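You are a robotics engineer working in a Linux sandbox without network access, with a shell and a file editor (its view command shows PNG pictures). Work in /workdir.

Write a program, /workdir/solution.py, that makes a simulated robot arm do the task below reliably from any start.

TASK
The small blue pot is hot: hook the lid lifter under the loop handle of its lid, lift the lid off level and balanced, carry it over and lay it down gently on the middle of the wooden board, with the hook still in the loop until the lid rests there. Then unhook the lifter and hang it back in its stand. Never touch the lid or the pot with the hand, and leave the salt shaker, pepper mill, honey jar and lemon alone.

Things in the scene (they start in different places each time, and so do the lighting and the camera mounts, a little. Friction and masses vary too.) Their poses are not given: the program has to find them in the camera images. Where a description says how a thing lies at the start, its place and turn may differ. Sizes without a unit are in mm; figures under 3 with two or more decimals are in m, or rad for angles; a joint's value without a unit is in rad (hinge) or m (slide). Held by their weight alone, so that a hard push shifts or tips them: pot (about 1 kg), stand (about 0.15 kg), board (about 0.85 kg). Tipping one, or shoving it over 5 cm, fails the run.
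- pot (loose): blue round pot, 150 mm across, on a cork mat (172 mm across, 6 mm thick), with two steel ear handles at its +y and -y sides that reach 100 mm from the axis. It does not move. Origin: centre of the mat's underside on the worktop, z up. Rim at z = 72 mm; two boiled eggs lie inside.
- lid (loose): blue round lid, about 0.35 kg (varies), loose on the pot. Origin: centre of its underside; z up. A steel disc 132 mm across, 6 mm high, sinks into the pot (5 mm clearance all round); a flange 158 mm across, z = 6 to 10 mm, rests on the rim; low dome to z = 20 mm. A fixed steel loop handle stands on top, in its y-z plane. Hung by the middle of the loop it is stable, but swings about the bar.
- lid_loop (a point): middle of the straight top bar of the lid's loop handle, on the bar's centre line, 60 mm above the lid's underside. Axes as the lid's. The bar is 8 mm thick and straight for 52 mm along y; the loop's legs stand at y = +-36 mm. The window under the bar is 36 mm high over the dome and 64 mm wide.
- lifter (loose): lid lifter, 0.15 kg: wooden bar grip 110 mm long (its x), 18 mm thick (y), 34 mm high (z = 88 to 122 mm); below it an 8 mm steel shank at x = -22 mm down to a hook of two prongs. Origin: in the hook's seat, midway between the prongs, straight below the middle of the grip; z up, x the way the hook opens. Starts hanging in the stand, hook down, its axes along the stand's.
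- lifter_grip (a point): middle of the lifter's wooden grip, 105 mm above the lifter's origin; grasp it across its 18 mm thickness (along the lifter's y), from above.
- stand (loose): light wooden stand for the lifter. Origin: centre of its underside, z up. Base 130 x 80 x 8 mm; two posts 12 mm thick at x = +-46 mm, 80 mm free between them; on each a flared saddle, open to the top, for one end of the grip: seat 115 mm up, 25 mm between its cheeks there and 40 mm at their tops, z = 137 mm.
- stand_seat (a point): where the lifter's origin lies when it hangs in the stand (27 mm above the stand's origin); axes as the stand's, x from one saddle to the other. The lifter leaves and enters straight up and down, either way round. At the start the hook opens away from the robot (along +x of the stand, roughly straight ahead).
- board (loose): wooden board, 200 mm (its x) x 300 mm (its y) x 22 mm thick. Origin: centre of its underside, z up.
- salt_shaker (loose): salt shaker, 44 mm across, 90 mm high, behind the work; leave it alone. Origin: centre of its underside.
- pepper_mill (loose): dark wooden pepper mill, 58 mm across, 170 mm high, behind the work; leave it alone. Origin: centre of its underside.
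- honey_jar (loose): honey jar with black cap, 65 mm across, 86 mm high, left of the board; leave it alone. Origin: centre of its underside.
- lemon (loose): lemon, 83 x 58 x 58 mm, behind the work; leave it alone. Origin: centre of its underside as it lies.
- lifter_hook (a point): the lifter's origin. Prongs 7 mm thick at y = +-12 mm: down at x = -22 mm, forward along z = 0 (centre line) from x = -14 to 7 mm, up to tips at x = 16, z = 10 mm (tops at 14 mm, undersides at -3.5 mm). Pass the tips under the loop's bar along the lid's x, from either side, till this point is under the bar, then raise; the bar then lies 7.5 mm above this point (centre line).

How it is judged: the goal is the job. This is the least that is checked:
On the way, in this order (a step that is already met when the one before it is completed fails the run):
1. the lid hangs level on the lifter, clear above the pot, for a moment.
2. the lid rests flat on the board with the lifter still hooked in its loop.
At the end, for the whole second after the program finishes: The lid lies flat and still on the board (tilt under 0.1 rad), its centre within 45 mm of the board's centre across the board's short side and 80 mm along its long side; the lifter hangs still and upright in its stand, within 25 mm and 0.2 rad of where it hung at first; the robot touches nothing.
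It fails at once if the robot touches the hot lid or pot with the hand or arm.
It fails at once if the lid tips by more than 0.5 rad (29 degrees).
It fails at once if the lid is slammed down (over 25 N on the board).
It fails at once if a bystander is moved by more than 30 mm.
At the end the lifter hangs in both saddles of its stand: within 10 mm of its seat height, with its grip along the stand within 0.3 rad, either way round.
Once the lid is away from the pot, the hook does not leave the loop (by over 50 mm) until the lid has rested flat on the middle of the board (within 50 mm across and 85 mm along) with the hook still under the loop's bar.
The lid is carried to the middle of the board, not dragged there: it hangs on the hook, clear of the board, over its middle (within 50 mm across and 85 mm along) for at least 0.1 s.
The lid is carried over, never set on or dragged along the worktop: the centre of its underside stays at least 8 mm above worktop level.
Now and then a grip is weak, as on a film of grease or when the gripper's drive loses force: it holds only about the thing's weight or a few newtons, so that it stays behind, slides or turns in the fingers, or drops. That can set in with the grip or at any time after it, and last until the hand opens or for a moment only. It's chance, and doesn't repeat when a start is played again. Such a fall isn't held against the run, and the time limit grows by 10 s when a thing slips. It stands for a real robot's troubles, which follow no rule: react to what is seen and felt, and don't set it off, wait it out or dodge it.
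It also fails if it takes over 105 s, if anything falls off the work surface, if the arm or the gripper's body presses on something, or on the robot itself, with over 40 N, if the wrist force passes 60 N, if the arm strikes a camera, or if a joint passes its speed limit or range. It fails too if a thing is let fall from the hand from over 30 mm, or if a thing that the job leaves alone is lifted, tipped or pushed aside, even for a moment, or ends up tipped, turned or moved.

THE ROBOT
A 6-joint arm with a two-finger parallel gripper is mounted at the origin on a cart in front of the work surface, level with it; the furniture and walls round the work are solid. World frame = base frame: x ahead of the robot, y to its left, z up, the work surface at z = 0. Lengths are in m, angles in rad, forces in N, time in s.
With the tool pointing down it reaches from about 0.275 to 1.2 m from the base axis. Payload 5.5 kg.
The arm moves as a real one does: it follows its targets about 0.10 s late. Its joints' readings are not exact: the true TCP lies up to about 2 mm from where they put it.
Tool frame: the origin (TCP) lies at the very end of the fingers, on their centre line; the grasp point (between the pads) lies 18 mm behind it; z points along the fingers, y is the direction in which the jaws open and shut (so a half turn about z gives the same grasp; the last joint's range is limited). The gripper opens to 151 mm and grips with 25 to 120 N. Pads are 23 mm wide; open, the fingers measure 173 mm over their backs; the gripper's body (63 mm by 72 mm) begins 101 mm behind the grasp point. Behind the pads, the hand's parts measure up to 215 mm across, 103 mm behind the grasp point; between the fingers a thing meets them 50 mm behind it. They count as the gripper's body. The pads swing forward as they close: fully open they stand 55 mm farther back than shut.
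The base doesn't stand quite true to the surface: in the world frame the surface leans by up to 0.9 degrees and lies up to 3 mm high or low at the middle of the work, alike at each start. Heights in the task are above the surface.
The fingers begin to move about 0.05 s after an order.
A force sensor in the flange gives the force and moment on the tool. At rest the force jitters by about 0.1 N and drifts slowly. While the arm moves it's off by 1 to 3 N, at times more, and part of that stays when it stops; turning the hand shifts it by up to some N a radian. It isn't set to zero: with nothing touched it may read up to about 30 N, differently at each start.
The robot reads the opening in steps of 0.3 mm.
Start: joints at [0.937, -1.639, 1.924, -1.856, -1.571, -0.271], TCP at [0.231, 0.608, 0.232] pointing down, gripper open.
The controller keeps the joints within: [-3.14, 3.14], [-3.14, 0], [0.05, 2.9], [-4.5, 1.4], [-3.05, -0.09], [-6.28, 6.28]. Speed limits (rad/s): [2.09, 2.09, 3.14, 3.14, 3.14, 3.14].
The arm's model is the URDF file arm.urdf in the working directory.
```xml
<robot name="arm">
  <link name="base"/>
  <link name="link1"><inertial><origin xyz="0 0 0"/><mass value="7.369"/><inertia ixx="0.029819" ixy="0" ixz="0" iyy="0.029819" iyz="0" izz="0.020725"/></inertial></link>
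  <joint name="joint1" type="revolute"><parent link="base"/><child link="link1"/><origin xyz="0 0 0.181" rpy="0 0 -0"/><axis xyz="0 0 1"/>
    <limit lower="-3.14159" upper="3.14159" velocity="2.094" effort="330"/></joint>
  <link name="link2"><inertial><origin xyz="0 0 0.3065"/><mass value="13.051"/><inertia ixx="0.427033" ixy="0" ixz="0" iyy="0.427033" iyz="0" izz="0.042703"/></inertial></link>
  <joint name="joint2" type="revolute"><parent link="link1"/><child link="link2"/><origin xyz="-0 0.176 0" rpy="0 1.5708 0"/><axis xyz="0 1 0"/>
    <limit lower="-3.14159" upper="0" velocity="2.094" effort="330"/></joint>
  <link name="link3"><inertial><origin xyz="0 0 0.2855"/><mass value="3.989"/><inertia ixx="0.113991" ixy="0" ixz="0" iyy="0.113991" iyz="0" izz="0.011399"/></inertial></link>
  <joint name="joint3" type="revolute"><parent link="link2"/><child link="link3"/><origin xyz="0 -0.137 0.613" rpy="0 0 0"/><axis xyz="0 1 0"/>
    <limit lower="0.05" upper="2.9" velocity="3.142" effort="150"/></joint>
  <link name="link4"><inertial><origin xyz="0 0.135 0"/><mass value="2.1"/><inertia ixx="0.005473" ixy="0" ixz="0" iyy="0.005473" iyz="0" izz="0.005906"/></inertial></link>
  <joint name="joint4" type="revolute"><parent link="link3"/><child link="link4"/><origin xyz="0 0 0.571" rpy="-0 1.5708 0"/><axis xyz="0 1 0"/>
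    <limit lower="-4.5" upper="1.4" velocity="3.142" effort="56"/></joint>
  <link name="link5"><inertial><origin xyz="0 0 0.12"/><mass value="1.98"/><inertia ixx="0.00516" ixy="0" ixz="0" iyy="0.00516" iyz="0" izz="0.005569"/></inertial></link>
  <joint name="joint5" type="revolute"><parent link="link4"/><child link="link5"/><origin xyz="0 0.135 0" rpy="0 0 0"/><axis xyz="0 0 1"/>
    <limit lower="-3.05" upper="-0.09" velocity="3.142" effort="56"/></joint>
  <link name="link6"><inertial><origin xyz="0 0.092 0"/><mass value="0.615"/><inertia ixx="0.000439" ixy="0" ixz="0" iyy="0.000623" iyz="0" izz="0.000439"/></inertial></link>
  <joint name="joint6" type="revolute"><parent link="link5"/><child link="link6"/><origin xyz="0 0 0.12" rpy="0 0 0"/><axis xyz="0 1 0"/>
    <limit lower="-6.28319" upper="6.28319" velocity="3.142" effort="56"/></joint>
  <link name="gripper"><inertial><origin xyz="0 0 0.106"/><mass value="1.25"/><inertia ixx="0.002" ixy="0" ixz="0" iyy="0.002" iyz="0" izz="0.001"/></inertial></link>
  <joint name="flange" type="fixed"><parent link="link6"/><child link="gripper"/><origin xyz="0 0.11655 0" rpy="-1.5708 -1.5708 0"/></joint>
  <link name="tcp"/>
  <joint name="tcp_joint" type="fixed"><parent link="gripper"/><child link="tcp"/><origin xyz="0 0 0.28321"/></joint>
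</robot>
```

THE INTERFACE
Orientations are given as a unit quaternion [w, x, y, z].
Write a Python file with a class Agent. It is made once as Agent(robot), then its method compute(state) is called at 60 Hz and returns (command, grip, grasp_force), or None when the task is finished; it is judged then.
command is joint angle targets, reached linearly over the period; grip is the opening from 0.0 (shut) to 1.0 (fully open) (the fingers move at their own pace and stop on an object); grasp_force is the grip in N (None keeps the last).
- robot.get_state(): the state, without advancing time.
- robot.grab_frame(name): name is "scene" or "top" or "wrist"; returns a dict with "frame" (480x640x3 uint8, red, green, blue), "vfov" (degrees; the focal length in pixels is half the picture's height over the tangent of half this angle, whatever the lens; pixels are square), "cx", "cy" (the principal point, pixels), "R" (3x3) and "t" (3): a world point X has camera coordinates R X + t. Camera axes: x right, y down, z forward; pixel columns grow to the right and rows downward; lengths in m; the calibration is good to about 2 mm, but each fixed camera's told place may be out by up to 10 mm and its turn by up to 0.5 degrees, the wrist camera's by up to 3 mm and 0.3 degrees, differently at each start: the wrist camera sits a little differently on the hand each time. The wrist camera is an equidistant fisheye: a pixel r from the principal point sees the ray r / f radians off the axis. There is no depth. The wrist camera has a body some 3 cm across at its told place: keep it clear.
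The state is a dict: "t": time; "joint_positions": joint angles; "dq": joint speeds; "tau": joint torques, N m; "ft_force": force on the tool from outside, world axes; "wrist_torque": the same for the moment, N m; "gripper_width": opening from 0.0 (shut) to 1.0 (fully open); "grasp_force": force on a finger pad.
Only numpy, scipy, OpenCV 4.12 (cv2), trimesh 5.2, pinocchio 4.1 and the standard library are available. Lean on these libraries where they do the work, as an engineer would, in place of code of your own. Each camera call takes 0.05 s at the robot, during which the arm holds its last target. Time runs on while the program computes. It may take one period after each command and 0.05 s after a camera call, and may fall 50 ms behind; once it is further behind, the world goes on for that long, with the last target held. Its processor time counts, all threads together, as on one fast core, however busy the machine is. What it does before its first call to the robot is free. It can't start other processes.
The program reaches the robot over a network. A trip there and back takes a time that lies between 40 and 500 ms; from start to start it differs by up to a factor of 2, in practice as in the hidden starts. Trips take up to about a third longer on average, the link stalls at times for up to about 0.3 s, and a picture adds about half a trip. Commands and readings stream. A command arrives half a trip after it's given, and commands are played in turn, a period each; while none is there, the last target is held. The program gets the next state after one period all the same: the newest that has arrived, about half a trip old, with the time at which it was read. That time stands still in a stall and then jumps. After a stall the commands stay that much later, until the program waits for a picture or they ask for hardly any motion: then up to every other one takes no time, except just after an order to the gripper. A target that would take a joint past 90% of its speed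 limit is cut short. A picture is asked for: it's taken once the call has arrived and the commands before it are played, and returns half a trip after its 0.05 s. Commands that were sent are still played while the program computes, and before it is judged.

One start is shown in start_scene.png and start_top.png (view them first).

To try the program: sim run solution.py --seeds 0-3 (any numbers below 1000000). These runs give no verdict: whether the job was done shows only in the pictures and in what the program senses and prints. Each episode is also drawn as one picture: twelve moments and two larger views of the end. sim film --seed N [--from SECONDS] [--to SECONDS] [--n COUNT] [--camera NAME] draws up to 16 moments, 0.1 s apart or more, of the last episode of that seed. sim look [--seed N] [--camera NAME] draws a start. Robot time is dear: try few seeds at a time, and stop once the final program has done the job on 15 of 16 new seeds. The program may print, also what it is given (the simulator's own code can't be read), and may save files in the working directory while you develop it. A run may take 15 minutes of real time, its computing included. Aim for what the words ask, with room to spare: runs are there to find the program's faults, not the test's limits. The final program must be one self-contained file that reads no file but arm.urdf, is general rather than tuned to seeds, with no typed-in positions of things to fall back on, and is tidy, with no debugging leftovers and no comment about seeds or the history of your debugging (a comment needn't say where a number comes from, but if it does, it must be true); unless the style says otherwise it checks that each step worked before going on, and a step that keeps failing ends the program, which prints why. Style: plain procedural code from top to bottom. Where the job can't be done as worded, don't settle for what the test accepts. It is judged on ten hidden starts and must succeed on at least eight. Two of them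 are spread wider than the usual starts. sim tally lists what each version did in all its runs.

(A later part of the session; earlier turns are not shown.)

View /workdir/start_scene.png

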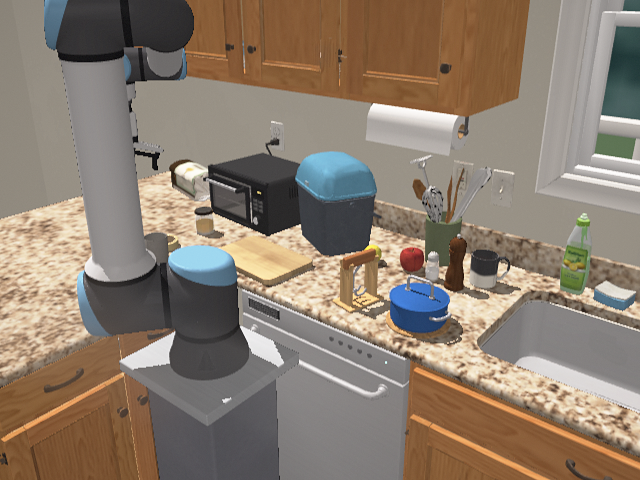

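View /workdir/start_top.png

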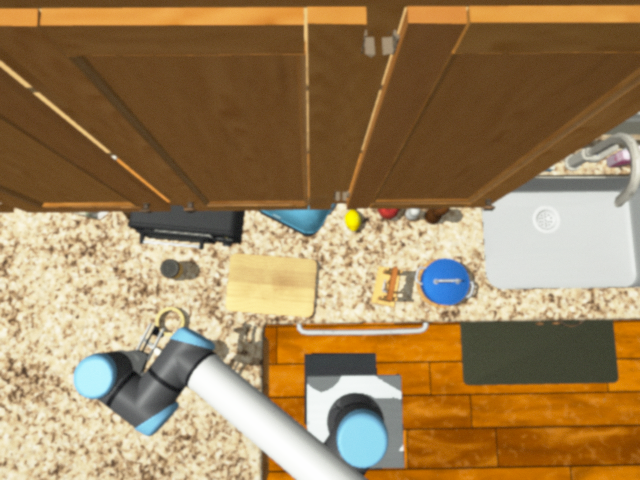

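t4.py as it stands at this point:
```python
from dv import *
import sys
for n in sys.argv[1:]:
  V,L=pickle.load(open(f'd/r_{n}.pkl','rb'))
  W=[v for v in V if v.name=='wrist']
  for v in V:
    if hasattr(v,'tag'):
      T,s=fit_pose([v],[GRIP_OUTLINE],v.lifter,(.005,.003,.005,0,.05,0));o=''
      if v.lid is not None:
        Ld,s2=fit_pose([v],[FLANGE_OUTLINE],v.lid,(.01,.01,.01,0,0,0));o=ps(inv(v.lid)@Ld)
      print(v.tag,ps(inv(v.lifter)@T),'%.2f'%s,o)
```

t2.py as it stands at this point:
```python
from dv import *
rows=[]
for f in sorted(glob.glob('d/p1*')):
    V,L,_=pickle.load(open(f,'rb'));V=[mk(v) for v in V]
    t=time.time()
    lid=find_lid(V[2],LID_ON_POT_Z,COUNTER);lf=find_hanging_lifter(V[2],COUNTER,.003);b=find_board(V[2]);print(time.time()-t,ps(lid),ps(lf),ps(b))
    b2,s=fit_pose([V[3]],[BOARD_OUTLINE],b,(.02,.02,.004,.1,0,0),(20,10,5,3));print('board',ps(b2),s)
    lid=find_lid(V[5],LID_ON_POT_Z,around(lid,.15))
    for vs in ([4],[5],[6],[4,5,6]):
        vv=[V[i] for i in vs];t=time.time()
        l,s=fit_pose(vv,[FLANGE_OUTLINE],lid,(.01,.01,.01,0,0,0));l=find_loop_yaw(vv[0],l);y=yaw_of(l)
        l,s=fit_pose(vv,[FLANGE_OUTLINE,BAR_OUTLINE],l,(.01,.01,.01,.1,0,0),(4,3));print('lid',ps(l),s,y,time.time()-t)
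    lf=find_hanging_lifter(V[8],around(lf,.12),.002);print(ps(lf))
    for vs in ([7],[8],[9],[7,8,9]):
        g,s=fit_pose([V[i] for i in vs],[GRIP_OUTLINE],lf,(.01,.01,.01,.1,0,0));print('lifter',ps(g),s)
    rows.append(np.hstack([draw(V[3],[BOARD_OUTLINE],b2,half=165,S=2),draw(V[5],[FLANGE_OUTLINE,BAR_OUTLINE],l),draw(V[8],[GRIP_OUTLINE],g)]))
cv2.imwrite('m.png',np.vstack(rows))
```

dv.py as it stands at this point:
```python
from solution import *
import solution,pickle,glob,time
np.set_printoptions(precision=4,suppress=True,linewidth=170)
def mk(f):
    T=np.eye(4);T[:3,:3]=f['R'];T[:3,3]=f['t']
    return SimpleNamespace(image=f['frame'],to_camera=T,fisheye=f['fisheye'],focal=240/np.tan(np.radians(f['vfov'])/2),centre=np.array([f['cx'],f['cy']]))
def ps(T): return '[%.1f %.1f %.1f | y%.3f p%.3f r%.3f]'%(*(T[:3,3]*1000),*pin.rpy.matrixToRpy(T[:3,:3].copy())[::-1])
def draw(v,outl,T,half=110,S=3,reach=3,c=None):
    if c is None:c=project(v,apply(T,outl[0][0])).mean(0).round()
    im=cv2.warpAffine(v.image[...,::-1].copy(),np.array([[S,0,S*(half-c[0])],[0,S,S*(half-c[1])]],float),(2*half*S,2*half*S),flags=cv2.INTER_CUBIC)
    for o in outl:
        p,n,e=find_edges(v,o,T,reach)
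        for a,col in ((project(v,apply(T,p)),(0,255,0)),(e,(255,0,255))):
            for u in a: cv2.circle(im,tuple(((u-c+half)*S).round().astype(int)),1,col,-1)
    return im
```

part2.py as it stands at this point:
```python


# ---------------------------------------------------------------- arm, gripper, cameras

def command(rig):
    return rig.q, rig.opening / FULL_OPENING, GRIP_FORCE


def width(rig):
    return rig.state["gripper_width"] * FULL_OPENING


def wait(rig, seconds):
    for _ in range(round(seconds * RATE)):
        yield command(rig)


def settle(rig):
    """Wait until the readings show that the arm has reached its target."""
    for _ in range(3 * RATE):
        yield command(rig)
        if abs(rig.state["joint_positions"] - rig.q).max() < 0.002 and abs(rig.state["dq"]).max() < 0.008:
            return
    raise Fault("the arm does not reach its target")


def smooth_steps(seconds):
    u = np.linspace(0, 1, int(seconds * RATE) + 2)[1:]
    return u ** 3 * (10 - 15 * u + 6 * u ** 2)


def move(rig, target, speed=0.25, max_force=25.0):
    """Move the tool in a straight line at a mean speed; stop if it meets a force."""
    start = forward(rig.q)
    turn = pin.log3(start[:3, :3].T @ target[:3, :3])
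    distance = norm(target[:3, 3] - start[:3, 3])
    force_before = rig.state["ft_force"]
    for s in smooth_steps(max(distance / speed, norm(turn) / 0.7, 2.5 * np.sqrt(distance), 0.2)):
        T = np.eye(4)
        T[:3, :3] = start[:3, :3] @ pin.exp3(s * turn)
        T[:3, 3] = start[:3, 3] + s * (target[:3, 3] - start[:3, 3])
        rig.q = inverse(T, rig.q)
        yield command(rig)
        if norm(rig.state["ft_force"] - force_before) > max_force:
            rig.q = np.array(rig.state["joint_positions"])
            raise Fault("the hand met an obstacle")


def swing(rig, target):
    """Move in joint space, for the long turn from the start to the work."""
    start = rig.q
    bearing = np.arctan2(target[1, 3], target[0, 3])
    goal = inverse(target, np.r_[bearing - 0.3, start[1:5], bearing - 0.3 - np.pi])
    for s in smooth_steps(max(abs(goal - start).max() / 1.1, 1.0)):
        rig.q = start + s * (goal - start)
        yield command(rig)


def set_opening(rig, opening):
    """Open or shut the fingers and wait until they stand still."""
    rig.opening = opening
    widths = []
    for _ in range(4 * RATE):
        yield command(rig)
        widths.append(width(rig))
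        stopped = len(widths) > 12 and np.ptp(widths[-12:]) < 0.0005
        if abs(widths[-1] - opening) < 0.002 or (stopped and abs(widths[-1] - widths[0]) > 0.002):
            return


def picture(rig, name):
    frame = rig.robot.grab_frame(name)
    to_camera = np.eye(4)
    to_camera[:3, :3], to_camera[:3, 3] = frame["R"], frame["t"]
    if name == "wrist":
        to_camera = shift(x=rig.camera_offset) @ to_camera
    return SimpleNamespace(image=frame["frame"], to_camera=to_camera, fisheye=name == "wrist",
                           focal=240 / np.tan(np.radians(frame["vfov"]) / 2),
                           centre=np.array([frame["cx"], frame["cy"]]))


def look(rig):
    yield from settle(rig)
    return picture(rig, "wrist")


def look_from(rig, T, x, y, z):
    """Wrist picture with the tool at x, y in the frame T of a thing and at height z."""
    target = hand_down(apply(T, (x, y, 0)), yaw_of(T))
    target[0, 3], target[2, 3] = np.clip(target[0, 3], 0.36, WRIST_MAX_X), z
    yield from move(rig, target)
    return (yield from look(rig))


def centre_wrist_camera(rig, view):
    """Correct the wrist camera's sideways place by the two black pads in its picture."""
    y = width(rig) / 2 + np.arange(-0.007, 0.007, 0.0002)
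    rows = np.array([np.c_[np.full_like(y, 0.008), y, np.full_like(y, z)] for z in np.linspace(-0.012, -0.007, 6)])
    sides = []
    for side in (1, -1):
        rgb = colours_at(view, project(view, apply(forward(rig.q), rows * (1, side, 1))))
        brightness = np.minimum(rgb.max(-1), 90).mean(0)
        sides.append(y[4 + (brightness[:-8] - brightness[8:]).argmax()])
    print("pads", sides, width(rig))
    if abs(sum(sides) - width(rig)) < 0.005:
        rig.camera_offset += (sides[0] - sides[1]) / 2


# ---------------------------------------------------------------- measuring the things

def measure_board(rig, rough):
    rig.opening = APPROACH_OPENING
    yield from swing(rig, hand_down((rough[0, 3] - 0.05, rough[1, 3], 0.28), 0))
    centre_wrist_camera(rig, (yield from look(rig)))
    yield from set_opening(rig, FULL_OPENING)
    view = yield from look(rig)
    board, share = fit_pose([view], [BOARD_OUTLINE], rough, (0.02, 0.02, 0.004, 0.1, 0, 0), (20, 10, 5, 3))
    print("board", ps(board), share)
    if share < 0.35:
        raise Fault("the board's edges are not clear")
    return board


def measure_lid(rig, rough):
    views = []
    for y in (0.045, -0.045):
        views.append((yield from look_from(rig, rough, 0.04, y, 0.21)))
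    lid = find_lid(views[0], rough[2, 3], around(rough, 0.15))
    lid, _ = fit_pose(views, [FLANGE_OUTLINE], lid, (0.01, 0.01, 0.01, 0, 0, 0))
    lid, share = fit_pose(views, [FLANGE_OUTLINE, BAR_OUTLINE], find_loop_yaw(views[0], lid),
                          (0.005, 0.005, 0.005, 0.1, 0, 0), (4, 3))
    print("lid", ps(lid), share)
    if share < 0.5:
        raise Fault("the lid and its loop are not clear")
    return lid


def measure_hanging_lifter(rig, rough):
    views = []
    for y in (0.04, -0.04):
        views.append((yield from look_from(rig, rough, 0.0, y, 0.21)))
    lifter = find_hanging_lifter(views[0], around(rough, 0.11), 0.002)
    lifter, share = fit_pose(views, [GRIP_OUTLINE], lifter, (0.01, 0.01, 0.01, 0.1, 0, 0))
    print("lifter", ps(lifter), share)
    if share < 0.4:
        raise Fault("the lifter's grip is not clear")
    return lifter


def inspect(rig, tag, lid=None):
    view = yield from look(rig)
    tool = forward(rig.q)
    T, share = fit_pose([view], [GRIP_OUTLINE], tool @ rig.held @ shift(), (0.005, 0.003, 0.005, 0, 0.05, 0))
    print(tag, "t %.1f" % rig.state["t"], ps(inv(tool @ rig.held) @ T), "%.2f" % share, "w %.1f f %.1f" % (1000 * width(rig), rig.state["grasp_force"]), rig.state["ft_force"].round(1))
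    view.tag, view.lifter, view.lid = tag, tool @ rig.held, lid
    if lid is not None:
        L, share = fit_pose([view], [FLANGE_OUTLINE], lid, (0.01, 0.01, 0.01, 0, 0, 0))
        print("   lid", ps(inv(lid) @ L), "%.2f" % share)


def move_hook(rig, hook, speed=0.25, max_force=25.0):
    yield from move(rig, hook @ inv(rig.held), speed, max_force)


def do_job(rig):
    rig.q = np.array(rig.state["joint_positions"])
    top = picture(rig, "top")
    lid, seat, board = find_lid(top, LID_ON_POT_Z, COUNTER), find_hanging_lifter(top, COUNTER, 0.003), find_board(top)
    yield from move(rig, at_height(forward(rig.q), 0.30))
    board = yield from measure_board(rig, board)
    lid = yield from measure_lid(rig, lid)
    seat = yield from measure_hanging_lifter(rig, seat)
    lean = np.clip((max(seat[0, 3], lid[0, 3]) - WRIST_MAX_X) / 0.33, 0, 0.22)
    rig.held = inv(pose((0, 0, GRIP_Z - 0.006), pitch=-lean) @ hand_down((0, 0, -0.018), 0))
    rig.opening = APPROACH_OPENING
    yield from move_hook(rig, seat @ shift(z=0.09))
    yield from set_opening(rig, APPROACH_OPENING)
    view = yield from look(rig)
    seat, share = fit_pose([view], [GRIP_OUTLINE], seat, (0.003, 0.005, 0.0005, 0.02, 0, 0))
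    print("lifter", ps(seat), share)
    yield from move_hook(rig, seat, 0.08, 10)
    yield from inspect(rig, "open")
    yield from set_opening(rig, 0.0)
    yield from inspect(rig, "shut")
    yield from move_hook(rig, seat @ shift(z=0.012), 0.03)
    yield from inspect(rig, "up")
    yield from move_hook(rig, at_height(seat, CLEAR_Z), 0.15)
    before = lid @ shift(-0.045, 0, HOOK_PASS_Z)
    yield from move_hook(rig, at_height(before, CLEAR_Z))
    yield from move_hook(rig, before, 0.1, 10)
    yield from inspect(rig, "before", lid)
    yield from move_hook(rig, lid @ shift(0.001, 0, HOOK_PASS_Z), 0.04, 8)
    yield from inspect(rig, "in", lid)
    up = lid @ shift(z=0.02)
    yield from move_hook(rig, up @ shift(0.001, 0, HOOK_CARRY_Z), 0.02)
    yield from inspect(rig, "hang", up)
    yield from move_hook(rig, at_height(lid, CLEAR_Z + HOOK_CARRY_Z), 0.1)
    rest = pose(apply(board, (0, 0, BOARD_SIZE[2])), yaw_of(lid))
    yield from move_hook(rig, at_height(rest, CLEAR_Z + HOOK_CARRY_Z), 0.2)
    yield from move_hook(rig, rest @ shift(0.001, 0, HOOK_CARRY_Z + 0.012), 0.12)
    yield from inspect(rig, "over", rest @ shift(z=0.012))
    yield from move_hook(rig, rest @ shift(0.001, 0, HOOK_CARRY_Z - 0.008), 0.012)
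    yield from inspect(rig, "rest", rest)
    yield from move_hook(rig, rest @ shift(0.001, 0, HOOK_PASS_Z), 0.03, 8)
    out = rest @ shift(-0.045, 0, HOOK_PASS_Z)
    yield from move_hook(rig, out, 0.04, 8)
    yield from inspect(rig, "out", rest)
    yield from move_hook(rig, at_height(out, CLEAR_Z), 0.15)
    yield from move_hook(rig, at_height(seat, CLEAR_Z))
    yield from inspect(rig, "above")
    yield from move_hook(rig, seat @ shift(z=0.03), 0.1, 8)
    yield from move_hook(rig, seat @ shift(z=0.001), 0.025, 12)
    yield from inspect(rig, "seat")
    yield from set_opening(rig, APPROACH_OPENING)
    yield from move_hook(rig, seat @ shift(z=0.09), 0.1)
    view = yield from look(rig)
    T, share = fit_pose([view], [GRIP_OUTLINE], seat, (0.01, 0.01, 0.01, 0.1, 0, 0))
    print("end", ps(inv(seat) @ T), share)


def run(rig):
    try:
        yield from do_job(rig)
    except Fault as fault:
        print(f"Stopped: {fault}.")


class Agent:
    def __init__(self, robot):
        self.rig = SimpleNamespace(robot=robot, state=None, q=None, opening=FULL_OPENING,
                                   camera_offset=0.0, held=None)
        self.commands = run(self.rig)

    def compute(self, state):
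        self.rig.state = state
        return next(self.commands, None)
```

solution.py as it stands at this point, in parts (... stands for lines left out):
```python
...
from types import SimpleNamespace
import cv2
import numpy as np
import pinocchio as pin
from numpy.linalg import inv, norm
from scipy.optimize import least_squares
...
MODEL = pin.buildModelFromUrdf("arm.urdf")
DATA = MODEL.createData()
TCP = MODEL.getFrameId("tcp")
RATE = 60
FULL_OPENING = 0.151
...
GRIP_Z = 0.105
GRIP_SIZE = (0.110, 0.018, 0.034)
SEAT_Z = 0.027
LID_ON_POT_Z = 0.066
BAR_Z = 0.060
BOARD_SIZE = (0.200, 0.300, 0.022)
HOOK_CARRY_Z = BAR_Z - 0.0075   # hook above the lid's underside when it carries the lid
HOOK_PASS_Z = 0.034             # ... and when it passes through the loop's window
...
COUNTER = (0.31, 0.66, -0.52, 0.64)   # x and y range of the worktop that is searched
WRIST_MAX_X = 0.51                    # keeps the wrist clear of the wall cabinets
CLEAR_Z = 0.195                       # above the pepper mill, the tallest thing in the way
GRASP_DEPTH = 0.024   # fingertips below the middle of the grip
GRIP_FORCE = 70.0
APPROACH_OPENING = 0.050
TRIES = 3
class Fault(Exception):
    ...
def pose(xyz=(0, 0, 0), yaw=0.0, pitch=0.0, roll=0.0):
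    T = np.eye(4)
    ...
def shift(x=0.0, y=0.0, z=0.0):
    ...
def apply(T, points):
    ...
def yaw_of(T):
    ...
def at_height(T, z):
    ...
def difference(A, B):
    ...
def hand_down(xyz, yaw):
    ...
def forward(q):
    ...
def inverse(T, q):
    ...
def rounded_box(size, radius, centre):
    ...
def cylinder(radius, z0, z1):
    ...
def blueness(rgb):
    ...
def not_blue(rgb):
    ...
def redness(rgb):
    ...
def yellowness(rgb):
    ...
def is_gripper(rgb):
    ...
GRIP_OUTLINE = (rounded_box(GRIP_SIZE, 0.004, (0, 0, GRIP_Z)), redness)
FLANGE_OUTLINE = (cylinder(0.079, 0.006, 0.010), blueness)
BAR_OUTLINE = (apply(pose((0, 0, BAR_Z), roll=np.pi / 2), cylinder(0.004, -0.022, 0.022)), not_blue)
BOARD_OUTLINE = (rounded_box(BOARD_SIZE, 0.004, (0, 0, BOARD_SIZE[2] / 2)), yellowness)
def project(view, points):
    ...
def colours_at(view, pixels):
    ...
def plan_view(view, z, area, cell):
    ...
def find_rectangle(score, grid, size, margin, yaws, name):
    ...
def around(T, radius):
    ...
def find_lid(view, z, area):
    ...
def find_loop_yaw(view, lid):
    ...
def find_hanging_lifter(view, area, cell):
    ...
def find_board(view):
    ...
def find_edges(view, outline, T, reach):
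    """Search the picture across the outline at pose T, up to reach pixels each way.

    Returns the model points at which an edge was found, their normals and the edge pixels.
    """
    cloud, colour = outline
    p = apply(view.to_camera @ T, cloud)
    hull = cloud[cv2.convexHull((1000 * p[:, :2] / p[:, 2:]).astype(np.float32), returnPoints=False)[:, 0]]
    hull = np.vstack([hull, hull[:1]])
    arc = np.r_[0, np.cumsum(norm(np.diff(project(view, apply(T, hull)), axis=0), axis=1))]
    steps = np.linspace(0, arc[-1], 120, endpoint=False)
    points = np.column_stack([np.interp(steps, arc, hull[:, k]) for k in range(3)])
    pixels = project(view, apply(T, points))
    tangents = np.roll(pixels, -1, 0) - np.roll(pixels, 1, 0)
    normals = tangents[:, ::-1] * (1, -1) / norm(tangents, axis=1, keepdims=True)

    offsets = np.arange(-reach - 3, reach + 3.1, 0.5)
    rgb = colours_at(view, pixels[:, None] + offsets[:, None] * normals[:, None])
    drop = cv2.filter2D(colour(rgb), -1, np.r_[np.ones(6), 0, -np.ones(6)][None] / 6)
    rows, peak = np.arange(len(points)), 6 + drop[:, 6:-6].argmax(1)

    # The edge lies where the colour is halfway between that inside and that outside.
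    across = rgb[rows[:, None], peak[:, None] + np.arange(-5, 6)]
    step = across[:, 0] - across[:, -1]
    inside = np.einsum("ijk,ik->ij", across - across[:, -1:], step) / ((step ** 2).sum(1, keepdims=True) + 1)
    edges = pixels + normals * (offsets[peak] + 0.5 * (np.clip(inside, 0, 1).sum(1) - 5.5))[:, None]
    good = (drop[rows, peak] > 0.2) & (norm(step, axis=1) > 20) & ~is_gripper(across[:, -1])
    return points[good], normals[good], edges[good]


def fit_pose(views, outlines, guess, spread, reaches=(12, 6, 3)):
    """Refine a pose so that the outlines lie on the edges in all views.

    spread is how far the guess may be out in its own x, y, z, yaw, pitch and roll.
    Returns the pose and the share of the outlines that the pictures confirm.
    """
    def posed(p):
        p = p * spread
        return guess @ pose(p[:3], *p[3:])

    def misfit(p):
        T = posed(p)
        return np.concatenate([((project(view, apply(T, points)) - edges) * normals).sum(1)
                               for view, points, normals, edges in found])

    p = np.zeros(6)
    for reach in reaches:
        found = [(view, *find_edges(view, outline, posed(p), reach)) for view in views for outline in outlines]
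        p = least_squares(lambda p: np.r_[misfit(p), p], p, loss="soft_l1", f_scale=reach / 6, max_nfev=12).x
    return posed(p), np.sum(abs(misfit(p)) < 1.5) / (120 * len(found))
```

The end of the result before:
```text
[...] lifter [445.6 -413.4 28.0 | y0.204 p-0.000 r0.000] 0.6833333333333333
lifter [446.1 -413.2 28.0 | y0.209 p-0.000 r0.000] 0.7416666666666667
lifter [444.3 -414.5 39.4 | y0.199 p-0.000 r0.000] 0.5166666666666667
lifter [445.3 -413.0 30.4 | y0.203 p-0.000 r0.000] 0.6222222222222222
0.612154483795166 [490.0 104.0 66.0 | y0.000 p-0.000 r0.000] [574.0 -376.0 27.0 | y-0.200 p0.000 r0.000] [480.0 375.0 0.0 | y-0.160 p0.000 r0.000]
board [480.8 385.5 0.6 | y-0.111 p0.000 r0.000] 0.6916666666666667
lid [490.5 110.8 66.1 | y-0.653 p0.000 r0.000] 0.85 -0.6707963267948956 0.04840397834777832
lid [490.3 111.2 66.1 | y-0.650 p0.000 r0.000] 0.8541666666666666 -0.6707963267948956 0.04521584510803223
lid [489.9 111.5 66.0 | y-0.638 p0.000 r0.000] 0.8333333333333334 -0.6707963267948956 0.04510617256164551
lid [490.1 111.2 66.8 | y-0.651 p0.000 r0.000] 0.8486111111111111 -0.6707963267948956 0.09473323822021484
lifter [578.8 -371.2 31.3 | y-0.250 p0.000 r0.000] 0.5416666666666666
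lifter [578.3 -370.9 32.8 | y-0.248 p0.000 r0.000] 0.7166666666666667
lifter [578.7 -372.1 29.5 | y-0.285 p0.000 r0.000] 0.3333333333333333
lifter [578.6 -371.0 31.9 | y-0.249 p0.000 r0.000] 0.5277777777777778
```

```bash
cd /workdir; python3 - <<'E'
s=open('part1.py').read()
a=s.index('    # The edge lies where');b=s.index('def fit_pose')
s=s[:a]+'''    # Locate the edge by how much of the outside colour is mixed in, however the inside is shaded.
    across = rgb[rows[:, None], peak[:, None] + np.arange(-4, 5)]
    inside, outside = across[:, 0] / (norm(across[:, 0], axis=1, keepdims=True) + 1e-6), across[:, -1]
    foreign = outside - inside * (inside * outside).sum(1, keepdims=True)
    mixed = np.einsum("ijk,ik->ij", across, foreign) / ((foreign ** 2).sum(1, keepdims=True) + 1e-6)
    edges = pixels + normals * (offsets[peak] + 0.5 * (4.5 - np.clip(mixed, 0, 1).sum(1)))[:, None]
    good = (drop[rows, peak] > 0.2) & (norm(foreign, axis=1) > 8) & ~is_gripper(outside)
    return points[good], normals[good], edges[good]


'''+s[b:]
open('part1.py','w').write(s)
E
cp part1.py solution.py;python3 t4.py 20b327 2176ea; python3 t2.py | grep -v '^\['
```

```text
open [-0.6 0.1 0.7 | y0.000 p0.005 r0.000] 0.98 
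shut [-0.9 -0.0 1.0 | y0.000 p0.011 r0.000] 0.82 
up [-1.6 0.2 0.7 | y0.000 p0.014 r-0.000] 0.82 
before [0.1 0.5 5.4 | y0.000 p-0.056 r-0.000] 0.55 [0.2 3.0 1.4 | y0.000 p-0.000 r0.000]
in [-0.2 0.2 0.3 | y0.000 p-0.000 r-0.000] 0.49 [0.4 2.6 1.1 | y0.000 p-0.000 r0.000]
hang [-0.1 0.5 -0.1 | y0.000 p-0.002 r0.000] 0.48 [0.2 3.0 -2.8 | y0.000 p-0.000 r0.000]
over [-0.6 0.1 -0.2 | y0.000 p0.000 r0.000] 0.63 [-0.2 2.3 -2.8 | y0.000 p-0.000 r0.000]
rest [-0.1 0.1 0.2 | y0.000 p-0.002 r0.000] 0.61 [-0.2 2.3 -3.3 | y0.000 p-0.000 r0.000]
out [-0.1 0.1 0.5 | y0.000 p-0.003 r0.000] 0.68 [0.1 2.8 -3.0 | y0.000 p-0.000 r0.000]
above [-0.9 0.2 0.9 | y0.000 p0.003 r-0.000] 0.88 
seat [-0.9 -0.0 1.1 | y0.000 p0.011 r0.000] 0.85 
open [0.1 -0.4 0.3 | y0.000 p-0.002 r0.000] 0.76 
shut [0.1 -0.5 0.1 | y0.000 p0.002 r0.000] 0.50 
up [-0.1 -0.3 -0.5 | y0.000 p-0.001 r-0.000] 0.48 
before [-1.2 -0.1 6.0 | y0.000 p-0.044 r0.000] 0.57 [0.3 -2.0 0.6 | y0.000 p-0.000 r0.000]
in [0.1 -0.3 0.4 | y0.000 p-0.003 r0.000] 0.62 [0.6 -2.2 0.1 | y0.000 p-0.000 r0.000]
hang [0.0 -0.4 -0.2 | y0.000 p-0.005 r0.000] 0.62 [0.3 -2.0 -2.7 | y0.000 p-0.000 r0.000]
over [-0.3 -0.6 -0.0 | y0.000 p-0.000 r0.000] 0.63 [1.5 -1.9 -2.3 | y0.000 p-0.000 r0.000]
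rest [0.1 -0.4 0.3 | y0.000 p-0.003 r-0.000] 0.63 [-0.5 -2.3 -3.7 | y0.000 p-0.000 r0.000]
out [-0.1 -0.4 0.4 | y0.000 p-0.002 r-0.000] 0.65 [-0.3 -2.0 -3.3 | y0.000 p-0.000 r0.000]
above [-1.5 -0.3 1.1 | y0.000 p0.011 r0.000] 0.27 
seat [0.6 -0.4 0.5 | y0.000 p-0.005 r-0.000] 0.50 
0.5893940925598145 [478.0 -92.0 66.0 | y0.000 p-0.000 r0.000] [436.0 -412.0 27.0 | y0.200 p-0.000 r0.000] [460.0 235.0 0.0 | y-0.000 p0.000 r0.000]
board [471.3 235.6 1.0 | y-0.022 p0.000 r0.000] 0.7583333333333333
lid [486.8 -89.8 66.3 | y-0.213 p0.000 r0.000] 0.8583333333333333 -0.23079632679489534 0.03805828094482422
lid [486.5 -89.7 65.8 | y-0.214 p0.000 r0.000] 0.8458333333333333 -0.23079632679489534 0.035005807876586914
lid [486.2 -89.6 65.2 | y-0.215 p0.000 r0.000] 0.8041666666666667 -0.23079632679489534 0.03690648078918457
lid [486.4 -89.7 66.2 | y-0.215 p0.000 r0.000] 0.8361111111111111 -0.23079632679489534 0.06947612762451172
lifter [446.1 -414.1 24.7 | y0.202 p-0.000 r0.000] 0.7166666666666667
lifter [445.9 -412.8 28.2 | y0.202 p-0.000 r0.000] 0.85
lifter [444.8 -413.5 35.2 | y0.206 p-0.000 r0.000] 0.55
lifter [445.4 -412.8 30.2 | y0.202 p-0.000 r0.000] 0.7083333333333334
0.585874080657959 [490.0 104.0 66.0 | y0.000 p-0.000 r0.000] [574.0 -376.0 27.0 | y-0.200 p0.000 r0.000] [480.0 375.0 0.0 | y-0.160 p0.000 r0.000]
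board [479.8 385.2 2.2 | y-0.115 p0.000 r0.000] 0.7083333333333334
lid [490.5 110.8 66.5 | y-0.651 p0.000 r0.000] 0.8541666666666666 -0.6707963267948956 0.03912639617919922
lid [490.2 111.0 66.4 | y-0.655 p0.000 r0.000] 0.8458333333333333 -0.6707963267948956 0.03508257865905762
lid [489.9 111.3 66.4 | y-0.661 p0.000 r0.000] 0.8208333333333333 -0.6707963267948956 0.04427456855773926
lid [490.1 111.1 67.1 | y-0.657 p0.000 r0.000] 0.8416666666666667 -0.6707963267948956 0.07764387130737305
lifter [579.1 -371.0 30.9 | y-0.245 p0.000 r0.000] 0.5583333333333333
lifter [578.3 -370.8 32.6 | y-0.243 p0.000 r0.000] 0.8583333333333333
lifter [579.8 -370.4 26.8 | y-0.261 p0.000 r0.000] 0.3333333333333333
lifter [578.6 -370.8 31.8 | y-0.245 p0.000 r0.000] 0.5805555555555556
```

```bash
cd /workdir; sed -i 's/shift(-0.045, 0, HOOK_PASS_Z)/shift(-0.037, 0, HOOK_PASS_Z)/' part2.py; cat part1.py part2.py tail.py > dev.py; time sim run dev.py --seeds 3-12 > o1.txt; grep -E "^seed|peaks|Stop|pkl|  (up|before|hang|over|rest|above|end) " o1.txt | cut -c1-130
```

```text
seed 3: ran (44.58 s, 0.32 s of it while the program computed)
  peaks (forces smoothed over 0.04 s; joint_speed as a share of its limit): {'wrist_N': 8.66, 'joint_speed': 0.65}
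    up t 17.3 [-0.1 0.0 -0.3 | y0.000 p-0.000 r0.000] 0.63 w 15.8 f 69.6 [ 4.9 -0.4 -1.6]
    before t 21.3 [-0.5 0.1 -0.1 | y0.000 p0.003 r0.000] 0.57 w 15.8 f 69.6 [ 4.4 -0.8 -1. ]
    hang t 25.1 [-0.7 0.3 -0.9 | y0.000 p0.003 r0.000] 0.49 w 15.8 f 70.2 [ 4.7 -0.4 -5.7]
    over t 31.0 [-0.5 -0.2 -0.8 | y0.000 p-0.000 r0.000] 0.60 w 15.8 f 70.8 [ 4.6 -0.7 -5. ]
    rest t 33.0 [-0.6 -0.0 -0.3 | y0.000 p0.004 r0.000] 0.62 w 15.8 f 71.5 [ 4.7 -0.7 -0.8]
    above t 37.8 [-0.8 0.0 -0.2 | y0.000 p0.006 r0.000] 0.62 w 15.8 f 71.5 [ 4.5 -0.5 -1.1]
    end [-0.0 -0.2 -0.3 | y-0.001 p0.000 r0.000] 0.875
    d/r_ef9bac.pkl
seed 4: ran (44.84 s, 0.24 s of it while the program computed)
  peaks (forces smoothed over 0.04 s; joint_speed as a share of its limit): {'wrist_N': 8.39, 'joint_speed': 0.65}
    up t 16.5 [-2.0 0.1 -1.2 | y0.000 p0.020 r0.000] 0.65 w 15.8 f 69.6 [-12.6  -2.7  -6.7]
    before t 20.6 [-1.2 0.1 -0.4 | y0.000 p0.010 r0.000] 0.55 w 15.8 f 69.6 [-12.1  -2.5  -6.6]
    hang t 24.4 [0.1 -0.1 -1.2 | y0.000 p-0.004 r-0.000] 0.38 w 15.8 f 70.2 [-12.6  -2.5 -11.2]
    over t 29.6 [-2.0 -0.3 -1.3 | y0.000 p0.017 r0.000] 0.55 w 15.8 f 70.2 [-12.6  -2.7 -10.7]
    rest t 31.7 [-1.2 -0.1 -0.9 | y0.000 p0.012 r0.000] 0.51 w 15.8 f 70.8 [-12.6  -2.5  -6.5]
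    above t 38.1 [-0.2 0.0 -1.1 | y0.000 p0.003 r0.000] 0.56 w 15.8 f 70.8 [-12.4  -2.8  -6.7]
    end [0.5 -0.0 -1.5 | y0.001 p-0.000 r0.000] 0.8666666666666667
    d/r_2938b6.pkl
seed 5: ran (42.62 s, 0.28 s of it while the program computed)
  peaks (forces smoothed over 0.04 s; joint_speed as a share of its limit): {'wrist_N': 8.97, 'joint_speed': 0.65}
    up t 16.3 [-0.7 -0.1 -0.6 | y0.000 p0.007 r0.000] 0.55 w 15.8 f 69.6 [  1.8 -23.3  -5.4]
    before t 20.1 [-0.0 -0.0 -1.2 | y0.000 p0.003 r0.000] 0.57 w 15.8 f 69.6 [  1.5 -24.   -4.9]
    hang t 23.6 [-0.6 0.1 -2.0 | y0.000 p0.007 r0.000] 0.47 w 15.8 f 70.1 [  1.4 -23.9  -8.4]
    over t 29.8 [-0.2 -0.4 -1.5 | y0.000 p0.002 r0.000] 0.53 w 15.8 f 70.2 [  1.2 -24.   -7.9]
    rest t 31.8 [-0.0 -0.2 -1.0 | y0.000 p0.002 r0.000] 0.54 w 15.8 f 70.6 [  1.6 -23.8  -5. ]
    above t 36.4 [0.2 -0.2 -1.3 | y0.000 p-0.000 r0.000] 0.55 w 15.8 f 70.6 [  1.5 -22.9  -5.2]
    end [0.4 -0.1 -1.2 | y-0.000 p0.000 r0.000] 0.8583333333333333
    d/r_38df87.pkl
seed 6: ran (42.02 s, 0.23 s of it while the program computed)
  peaks (forces smoothed over 0.04 s; joint_speed as a share of its limit): {'wrist_N': 8.84, 'joint_speed': 0.65}
    up t 15.2 [-1.7 0.2 -0.2 | y0.000 p0.018 r0.000] 0.61 w 15.8 f 69.6 [-15.5  17.4   0.8]
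    before t 18.8 [-1.6 0.2 -0.4 | y0.000 p0.016 r0.000] 0.63 w 15.8 f 69.7 [-14.8  18.7   1.1]
    hang t 22.6 [-1.5 0.2 -0.5 | y0.000 p0.011 r0.000] 0.62 w 15.8 f 70.1 [-15.1  19.   -2.5]
    over t 28.0 [-1.0 -0.1 -0.7 | y0.000 p0.008 r-0.000] 0.60 w 15.8 f 70.1 [-15.   18.6  -2. ]
    rest t 29.9 [-1.0 0.1 -0.3 | y0.000 p0.009 r-0.000] 0.61 w 15.8 f 70.6 [-15.   19.1   1.5]
    above t 35.9 [-1.6 0.2 -0.1 | y0.000 p0.014 r-0.000] 0.48 w 15.8 f 70.6 [-15.5  17.7   0.8]
    end [0.1 0.2 -0.8 | y0.000 p-0.000 r0.000] 0.8666666666666667
    d/r_426da4.pkl
seed 7: ran (43.8 s, 0.34 s of it while the program computed)
  peaks (forces smoothed over 0.04 s; joint_speed as a share of its limit): {'wrist_N': 9.4, 'joint_speed': 0.65}
    up t 17.3 [-2.0 -0.2 -1.1 | y0.000 p0.019 r0.000] 0.57 w 15.8 f 69.6 [ -0.9 -14.5  -0. ]
    before t 21.0 [-1.4 -0.3 -1.4 | y0.000 p0.014 r0.000] 0.60 w 15.8 f 69.6 [  0.3 -13.4   0.4]
    hang t 24.9 [-0.8 -0.2 -1.4 | y0.000 p0.005 r-0.000] 0.48 w 15.8 f 69.9 [  0.2 -13.5  -2.1]
    over t 30.2 [-1.5 -0.5 -1.8 | y0.000 p0.013 r0.000] 0.56 w 15.8 f 70.1 [ -0.1 -13.4  -2. ]
    rest t 32.3 [-2.4 -0.3 -1.2 | y0.000 p0.023 r0.000] 0.57 w 15.8 f 70.4 [  0.  -13.2   0.7]
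    above t 37.1 [-2.7 -0.3 -1.1 | y0.000 p0.026 r0.000] 0.60 w 15.8 f 70.5 [ -1.2 -14.6   0.2]
    end [0.1 0.1 -0.8 | y0.001 p-0.000 r0.000] 0.875
    d/r_bdf482.pkl
seed 8: ran (43.81 s, 0.22 s of it while the program computed)
  peaks (forces smoothed over 0.04 s; joint_speed as a share of its limit): {'wrist_N': 9.38, 'joint_speed': 0.64}
    up t 16.6 [1.0 -0.1 -1.6 | y0.000 p-0.009 r0.000] 0.62 w 15.8 f 69.6 [10.2  4.8 11.8]
    before t 20.7 [0.8 -0.2 -1.5 | y0.000 p-0.007 r0.000] 0.64 w 15.8 f 69.7 [10.2  5.3 11.9]
    hang t 24.6 [0.3 -0.2 -1.9 | y0.000 p-0.006 r0.000] 0.59 w 15.8 f 70.2 [10.4  4.9  7.6]
    over t 29.2 [-0.2 -0.4 -1.5 | y0.000 p-0.001 r0.000] 0.53 w 15.8 f 70.2 [9.9 5.  7.8]
    rest t 31.2 [0.1 -0.2 -1.1 | y0.000 p-0.001 r0.000] 0.56 w 15.8 f 70.9 [10.2  4.6 11.8]
    above t 37.1 [-2.3 -0.2 -0.5 | y0.000 p0.022 r0.000] 0.53 w 15.8 f 70.9 [10.2  4.6 11.7]
    end [0.2 0.3 -1.3 | y-0.001 p0.000 r0.000] 0.85
    d/r_32f8f9.pkl
seed 9: ran (42.85 s, 0.36 s of it while the program computed)
  peaks (forces smoothed over 0.04 s; joint_speed as a share of its limit): {'wrist_N': 7.9, 'joint_speed': 0.65}
    up t 16.3 [-0.2 -0.0 -1.1 | y0.000 p0.014 r-0.000] 0.63 w 15.8 f 69.6 [-13.9  -1.7 -13.6]
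    before t 20.1 [1.2 -0.1 -0.9 | y0.000 p-0.009 r0.000] 0.89 w 15.8 f 69.6 [-11.7  -1.  -13.6]
    hang t 23.8 [1.0 0.2 -1.4 | y0.000 p-0.010 r0.000] 0.85 w 15.8 f 70.3 [-11.5  -1.2 -18.6]
    over t 29.8 [0.8 -0.4 -1.4 | y0.000 p-0.008 r-0.000] 0.87 w 15.8 f 70.8 [-11.8  -1.1 -18. ]
    rest t 31.8 [1.1 -0.2 -0.7 | y0.000 p-0.008 r-0.000] 0.87 w 15.8 f 71.6 [-11.9  -1.  -13.2]
    above t 36.4 [0.6 -0.2 -0.6 | y0.000 p-0.007 r0.000] 0.88 w 15.8 f 71.6 [-14.2  -1.6 -13.1]
    end [3.5 0.2 -6.1 | y-0.000 p0.000 r0.000] 0.7916666666666666
    d/r_0896f9.pkl
seed 10: ran (40.6 s, 0.35 s of it while the program computed)
  peaks (forces smoothed over 0.04 s; joint_speed as a share of its limit): {'wrist_N': 21.97, 'joint_speed': 0.65}
    up t 15.7 [0.5 -0.1 -0.5 | y0.000 p-0.006 r-0.000] 0.49 w 16.8 f 39.2 [ 9.1 24.4 14.3]
    before t 19.4 [-0.2 -0.1 -0.8 | y0.000 p0.002 r0.000] 0.62 w 16.8 f 39.2 [ 7.7 23.8 14.7]
    hang t 23.1 [-0.0 -0.0 -3.7 | y0.000 p-0.004 r0.000] 0.50 w 15.8 f 72.6 [ 7.6 23.7 11.1]
    over t 28.4 [-1.9 -0.3 -3.8 | y0.000 p0.014 r-0.000] 0.53 w 15.8 f 72.7 [ 7.7 24.3 11.4]
    rest t 30.5 [-0.9 -0.2 -3.2 | y0.000 p0.006 r0.000] 0.57 w 15.8 f 73.1 [ 7.7 23.8 14.5]
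    above t 36.4 [-0.8 -0.0 -2.8 | y0.000 p0.004 r0.000] 0.57 w 15.8 f 73.1 [ 9.3 24.4 14.6]
    Stopped: the hand met an obstacle.
    d/r_11d78f.pkl
seed 11: ran (44.79 s, 0.33 s of it while the program computed)
  peaks (forces smoothed over 0.04 s; joint_speed as a share of its limit): {'wrist_N': 7.35, 'joint_speed': 0.65}
    up t 16.5 [-0.7 -0.3 -0.3 | y0.000 p0.004 r0.000] 0.51 w 15.8 f 69.6 [-10.5  10.  -10.4]
    before t 21.1 [0.1 -0.4 -0.5 | y0.000 p-0.002 r0.000] 0.63 w 15.8 f 69.6 [-10.3  10.4 -10. ]
    hang t 25.0 [-0.3 -0.4 -0.7 | y0.000 p-0.002 r-0.000] 0.61 w 15.8 f 70.0 [-10.6  10.2 -13.7]
    over t 29.6 [-0.6 -0.6 -0.4 | y0.000 p0.002 r0.000] 0.62 w 15.8 f 70.0 [-10.3  10.1 -12.9]
    rest t 31.7 [-0.4 -0.4 -0.1 | y0.000 p0.001 r0.000] 0.61 w 15.8 f 70.4 [-10.3  10.5 -10.2]
    above t 38.2 [-0.1 -0.3 -0.3 | y0.000 p-0.003 r-0.000] 0.53 w 15.8 f 70.4 [-10.7   9.9 -10.6]
    end [-0.4 0.1 0.2 | y0.001 p-0.000 r0.000] 0.8916666666666667
    d/r_f9f483.pkl
seed 12: ran (41.66 s, 0.26 s of it while the program computed)
  peaks (forces smoothed over 0.04 s; joint_speed as a share of its limit): {'wrist_N': 8.9, 'joint_speed': 0.65}
    up t 15.9 [-0.7 0.0 -0.7 | y0.000 p0.007 r0.000] 0.59 w 15.8 f 69.6 [ 8.2 19.3 -6.9]
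    before t 19.7 [0.0 0.0 -1.4 | y0.000 p0.002 r0.000] 0.56 w 15.8 f 69.6 [ 7.9 19.1 -6.3]
    hang t 23.2 [-0.3 0.1 -2.0 | y0.000 p0.001 r0.000] 0.45 w 15.8 f 70.3 [  7.5  19.  -11.2]
    over t 29.2 [0.2 -0.4 -1.8 | y0.000 p-0.001 r0.000] 0.58 w 15.8 f 70.8 [  7.7  19.1 -11. ]
    rest t 31.1 [0.0 -0.1 -1.2 | y0.000 p0.002 r0.000] 0.57 w 15.8 f 71.6 [ 7.6 19.4 -6.3]
    above t 35.6 [-1.1 -0.0 -1.2 | y0.000 p0.011 r0.000] 0.53 w 15.8 f 71.6 [ 8.5 19.9 -6.4]
    end [0.1 -0.1 -0.4 | y-0.001 p0.000 r0.000] 0.875
    d/r_e799b5.pkl
seed 3 drawn, picture: /workdir/pics/film_18_3.png
seed 4 drawn, picture: /workdir/pics/film_18_4.png
seed 5 drawn, picture: /workdir/pics/film_18_5.png
seed 6 drawn, picture: /workdir/pics/film_18_6.png
seed 7 drawn, picture: /workdir/pics/film_18_7.png
seed 8 drawn, picture: /workdir/pics/film_18_8.png
seed 9 drawn, picture: /workdir/pics/film_18_9.png
seed 10 drawn, picture: /workdir/pics/film_18_10.png
seed 11 drawn, picture: /workdir/pics/film_18_11.png
seed 12 drawn, picture: /workdir/pics/film_18_12.png

real	4m53.253s
user	0m0.053s
sys	0m0.004s
```

```bash
cd /workdir; sed -n '/^seed 9:/,/^seed 11:/p' o1.txt | cut -c1-130; python3 -c "
from dv import *
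V,L=pickle.load(open(f'd/r_11d78f.pkl','rb'))
last=None
for st,c in L:
    k=(st['gripper_width']*151,st['grasp_force'])
    if st['t']>13 and c is not None and (last is None or abs(k[0]-last[0])>.4 or abs(k[1]-last[1])>1.5):
        print('%.2f w%.1f f%.1f'%(st['t'],*k),st['ft_force'].round(1),'z %.1f'%(forward(st['joint_positions'])[2,3]*1e3));last=k
for st,c in L[-40::2]:print('%.2f'%st['t'],st['ft_force'].round(1),'z %.1f'%(forward(st['joint_positions'])[2,3]*1e3))
"
```

```text
seed 9: ran (42.85 s, 0.36 s of it while the program computed)
  peaks (forces smoothed over 0.04 s; joint_speed as a share of its limit): {'wrist_N': 7.9, 'joint_speed': 0.65}
  printed:
    pads [np.float64(0.026652181697612718), np.float64(0.023052181697612723)] 0.05010436339522546
    board [443.6 361.6 0.6 | y-0.050 p0.000 r0.000] 0.6083333333333333
    lid [537.8 -264.1 67.3 | y-0.165 p0.000 r0.000] 0.9
    lifter [449.3 27.5 27.8 | y0.522 p-0.000 r0.000] 0.5916666666666667
    lifter [449.2 27.5 27.5 | y0.520 p-0.000 r0.000] 0.775
    open t 14.6 [-0.5 -0.2 0.1 | y0.000 p0.011 r-0.000] 0.72 w 50.1 f 0.0 [-13.9  -2.  -11.8]
    shut t 15.4 [0.4 -0.4 -0.9 | y0.000 p0.017 r0.000] 0.72 w 15.8 f 70.1 [-13.9  -2.2  -7.2]
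    up t 16.3 [-0.2 -0.0 -1.1 | y0.000 p0.014 r-0.000] 0.63 w 15.8 f 69.6 [-13.9  -1.7 -13.6]
    before t 20.1 [1.2 -0.1 -0.9 | y0.000 p-0.009 r0.000] 0.89 w 15.8 f 69.6 [-11.7  -1.  -13.6]
       lid [-0.4 0.1 -0.6 | y0.000 p-0.000 r0.000] 0.47
    in t 21.6 [1.4 -0.1 -0.9 | y0.000 p-0.011 r-0.000] 0.86 w 15.8 f 69.6 [-11.9  -0.8 -13.6]
       lid [0.1 -0.1 -1.0 | y0.000 p-0.000 r0.000] 0.72
    hang t 23.8 [1.0 0.2 -1.4 | y0.000 p-0.010 r0.000] 0.85 w 15.8 f 70.3 [-11.5  -1.2 -18.6]
       lid [-0.4 0.2 -3.6 | y0.000 p-0.000 r0.000] 0.76
    over t 29.8 [0.8 -0.4 -1.4 | y0.000 p-0.008 r-0.000] 0.87 w 15.8 f 70.8 [-11.8  -1.1 -18. ]
       lid [-0.3 -0.6 -3.5 | y0.000 p-0.000 r0.000] 0.82
    rest t 31.8 [1.1 -0.2 -0.7 | y0.000 p-0.008 r-0.000] 0.87 w 15.8 f 71.6 [-11.9  -1.  -13.2]
       lid [-0.5 -0.7 -4.1 | y0.000 p-0.000 r0.000] 0.82
    out t 33.5 [0.8 -0.2 -0.7 | y0.000 p-0.005 r0.000] 0.87 w 15.8 f 71.6 [-11.7  -1.4 -13.5]
       lid [-0.0 -0.3 -4.0 | y0.000 p-0.000 r0.000] 0.66
    above t 36.4 [0.6 -0.2 -0.6 | y0.000 p-0.007 r0.000] 0.88 w 15.8 f 71.6 [-14.2  -1.6 -13.1]
    seat t 39.5 [-0.7 -0.0 -1.4 | y0.000 p0.027 r0.000] 0.68 w 15.8 f 71.6 [-13.9  -1.6 -13.5]
    end [3.5 0.2 -6.1 | y-0.000 p0.000 r0.000] 0.7916666666666666
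    d/r_0896f9.pkl
seed 10: ran (40.6 s, 0.35 s of it while the program computed)
  peaks (forces smoothed over 0.04 s; joint_speed as a share of its limit): {'wrist_N': 21.97, 'joint_speed': 0.65}
  printed:
    pads [np.float64(0.023052181697612723), np.float64(0.026052181697612718)] 0.05010436339522546
    board [472.3 326.7 -1.3 | y-0.058 p0.000 r0.000] 0.775
    lid [500.2 -128.5 64.1 | y-0.213 p0.000 r0.000] 0.8979166666666667
    lifter [555.9 -329.7 28.2 | y0.339 p-0.000 r0.000] 0.8125
    lifter [556.1 -329.8 28.3 | y0.340 p-0.000 r0.000] 0.7583333333333333
    open t 14.0 [-0.5 0.2 -0.3 | y0.000 p0.005 r0.000] 0.78 w 50.1 f 0.0 [ 9.1 24.4 16.3]
    shut t 14.8 [0.0 -0.4 -0.1 | y0.000 p0.000 r-0.000] 0.50 w 15.8 f 70.2 [ 9.2 24.5 20.3]
    up t 15.7 [0.5 -0.1 -0.5 | y0.000 p-0.006 r-0.000] 0.49 w 16.8 f 39.2 [ 9.1 24.4 14.3]
    before t 19.4 [-0.2 -0.1 -0.8 | y0.000 p0.002 r0.000] 0.62 w 16.8 f 39.2 [ 7.7 23.8 14.7]
       lid [-2.8 0.1 -1.1 | y0.000 p-0.000 r0.000] 0.30
    in t 20.9 [-0.2 -0.1 -0.9 | y0.000 p0.003 r-0.000] 0.54 w 16.8 f 39.2 [ 7.7 23.7 14.3]
       lid [0.1 -0.4 0.3 | y0.000 p-0.000 r0.000] 0.77
    hang t 23.1 [-0.0 -0.0 -3.7 | y0.000 p-0.004 r0.000] 0.50 w 15.8 f 72.6 [ 7.6 23.7 11.1]
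       lid [-0.2 -0.3 -5.9 | y0.000 p-0.000 r0.000] 0.80
    over t 28.4 [-1.9 -0.3 -3.8 | y0.000 p0.014 r-0.000] 0.53 w 15.8 f 72.7 [ 7.7 24.3 11.4]
       lid [-2.4 1.0 -8.0 | y0.000 p0.000 r0.000] 0.88
    rest t 30.5 [-0.9 -0.2 -3.2 | y0.000 p0.006 r0.000] 0.57 w 15.8 f 73.1 [ 7.7 23.8 14.5]
       lid [0.2 1.1 -3.8 | y0.000 p0.000 r0.000] 0.86
    out t 32.2 [-0.1 -0.1 -2.6 | y0.000 p-0.002 r0.000] 0.63 w 15.8 f 73.1 [ 7.9 23.7 13.9]
       lid [0.6 1.5 -4.2 | y0.000 p0.000 r0.000] 0.66
    above t 36.4 [-0.8 -0.0 -2.8 | y0.000 p0.004 r0.000] 0.57 w 15.8 f 73.1 [ 9.3 24.4 14.6]
    Stopped: the hand met an obstacle.
    d/r_11d78f.pkl
seed 11: ran (44.79 s, 0.33 s of it while the program computed)
13.10 w50.1 f0.0 [ 9.2 24.1 15.3] z 184.8
14.42 w49.3 f0.0 [ 9.3 24.3 16.3] z 109.4
14.43 w47.3 f0.0 [ 9.4 24.4 16.3] z 109.4
14.45 w45.0 f0.0 [ 9.3 24.4 16.4] z 109.4
14.46 w43.7 f0.0 [ 9.5 24.4 16.1] z 109.4
14.47 w40.9 f0.0 [ 9.5 24.5 16.2] z 109.4
14.50 w37.1 f0.0 [ 9.3 24.2 16.3] z 109.4
14.52 w34.3 f0.0 [ 9.4 24.2 16.3] z 109.4
14.53 w31.8 f0.0 [ 9.3 24.4 16.2] z 109.4
14.55 w29.0 f0.0 [ 9.2 24.4 16.3] z 109.4
14.57 w26.5 f0.0 [ 9.3 24.5 16.3] z 109.4
14.57 w24.9 f0.0 [ 9.3 24.3 16.2] z 109.4
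14.58 w23.7 f0.0 [ 9.5 24.2 16.3] z 109.4
14.62 w18.3 f1.3 [ 8.4 24.6 18.3] z 109.4
14.63 w16.5 f49.9 [ 3.5 28.7 30.7] z 109.5
14.64 w15.8 f70.2 [ 9.4 24.4 25.2] z 109.7
15.11 w16.8 f39.6 [ 9.6 24.2 18.2] z 109.7
22.44 w15.8 f75.3 [ 8.3 23.7 10.9] z 203.4
22.47 w15.8 f72.4 [ 7.9 23.6 10.9] z 204.2
38.52 [ 8.9 24.2 15.1] z 136.4
38.55 [ 9.1 24.2 15.5] z 135.8
38.59 [ 9.1 24.3 15. ] z 134.6
38.62 [ 9.2 23.9 15.2] z 133.4
38.66 [ 9.  24.4 14.8] z 132.2
38.68 [ 9.3 24.4 14.1] z 131.2
38.72 [ 9.3 23.9 14.6] z 129.8
38.75 [ 8.8 24.5 14.2] z 128.3
38.79 [ 8.7 24.4 15. ] z 126.5
38.82 [ 9.1 24.1 14.7] z 125.3
38.86 [ 8.8 24.3 15. ] z 123.4
38.88 [ 9.  24.3 15.2] z 122.2
38.92 [ 9.1 24.6 14.6] z 120.4
38.96 [ 8.8 24.7 14.6] z 118.9
38.99 [ 8.9 24.9 14.6] z 117.6
39.02 [ 9.1 24.4 14.8] z 116.6
39.06 [ 8.8 24.2 14.4] z 115.2
39.09 [ 8.7 24.4 14.8] z 114.1
39.12 [ 8.8 24.  14.5] z 113.2
39.16 [ 8.9 24.3 15.9] z 112.4
```

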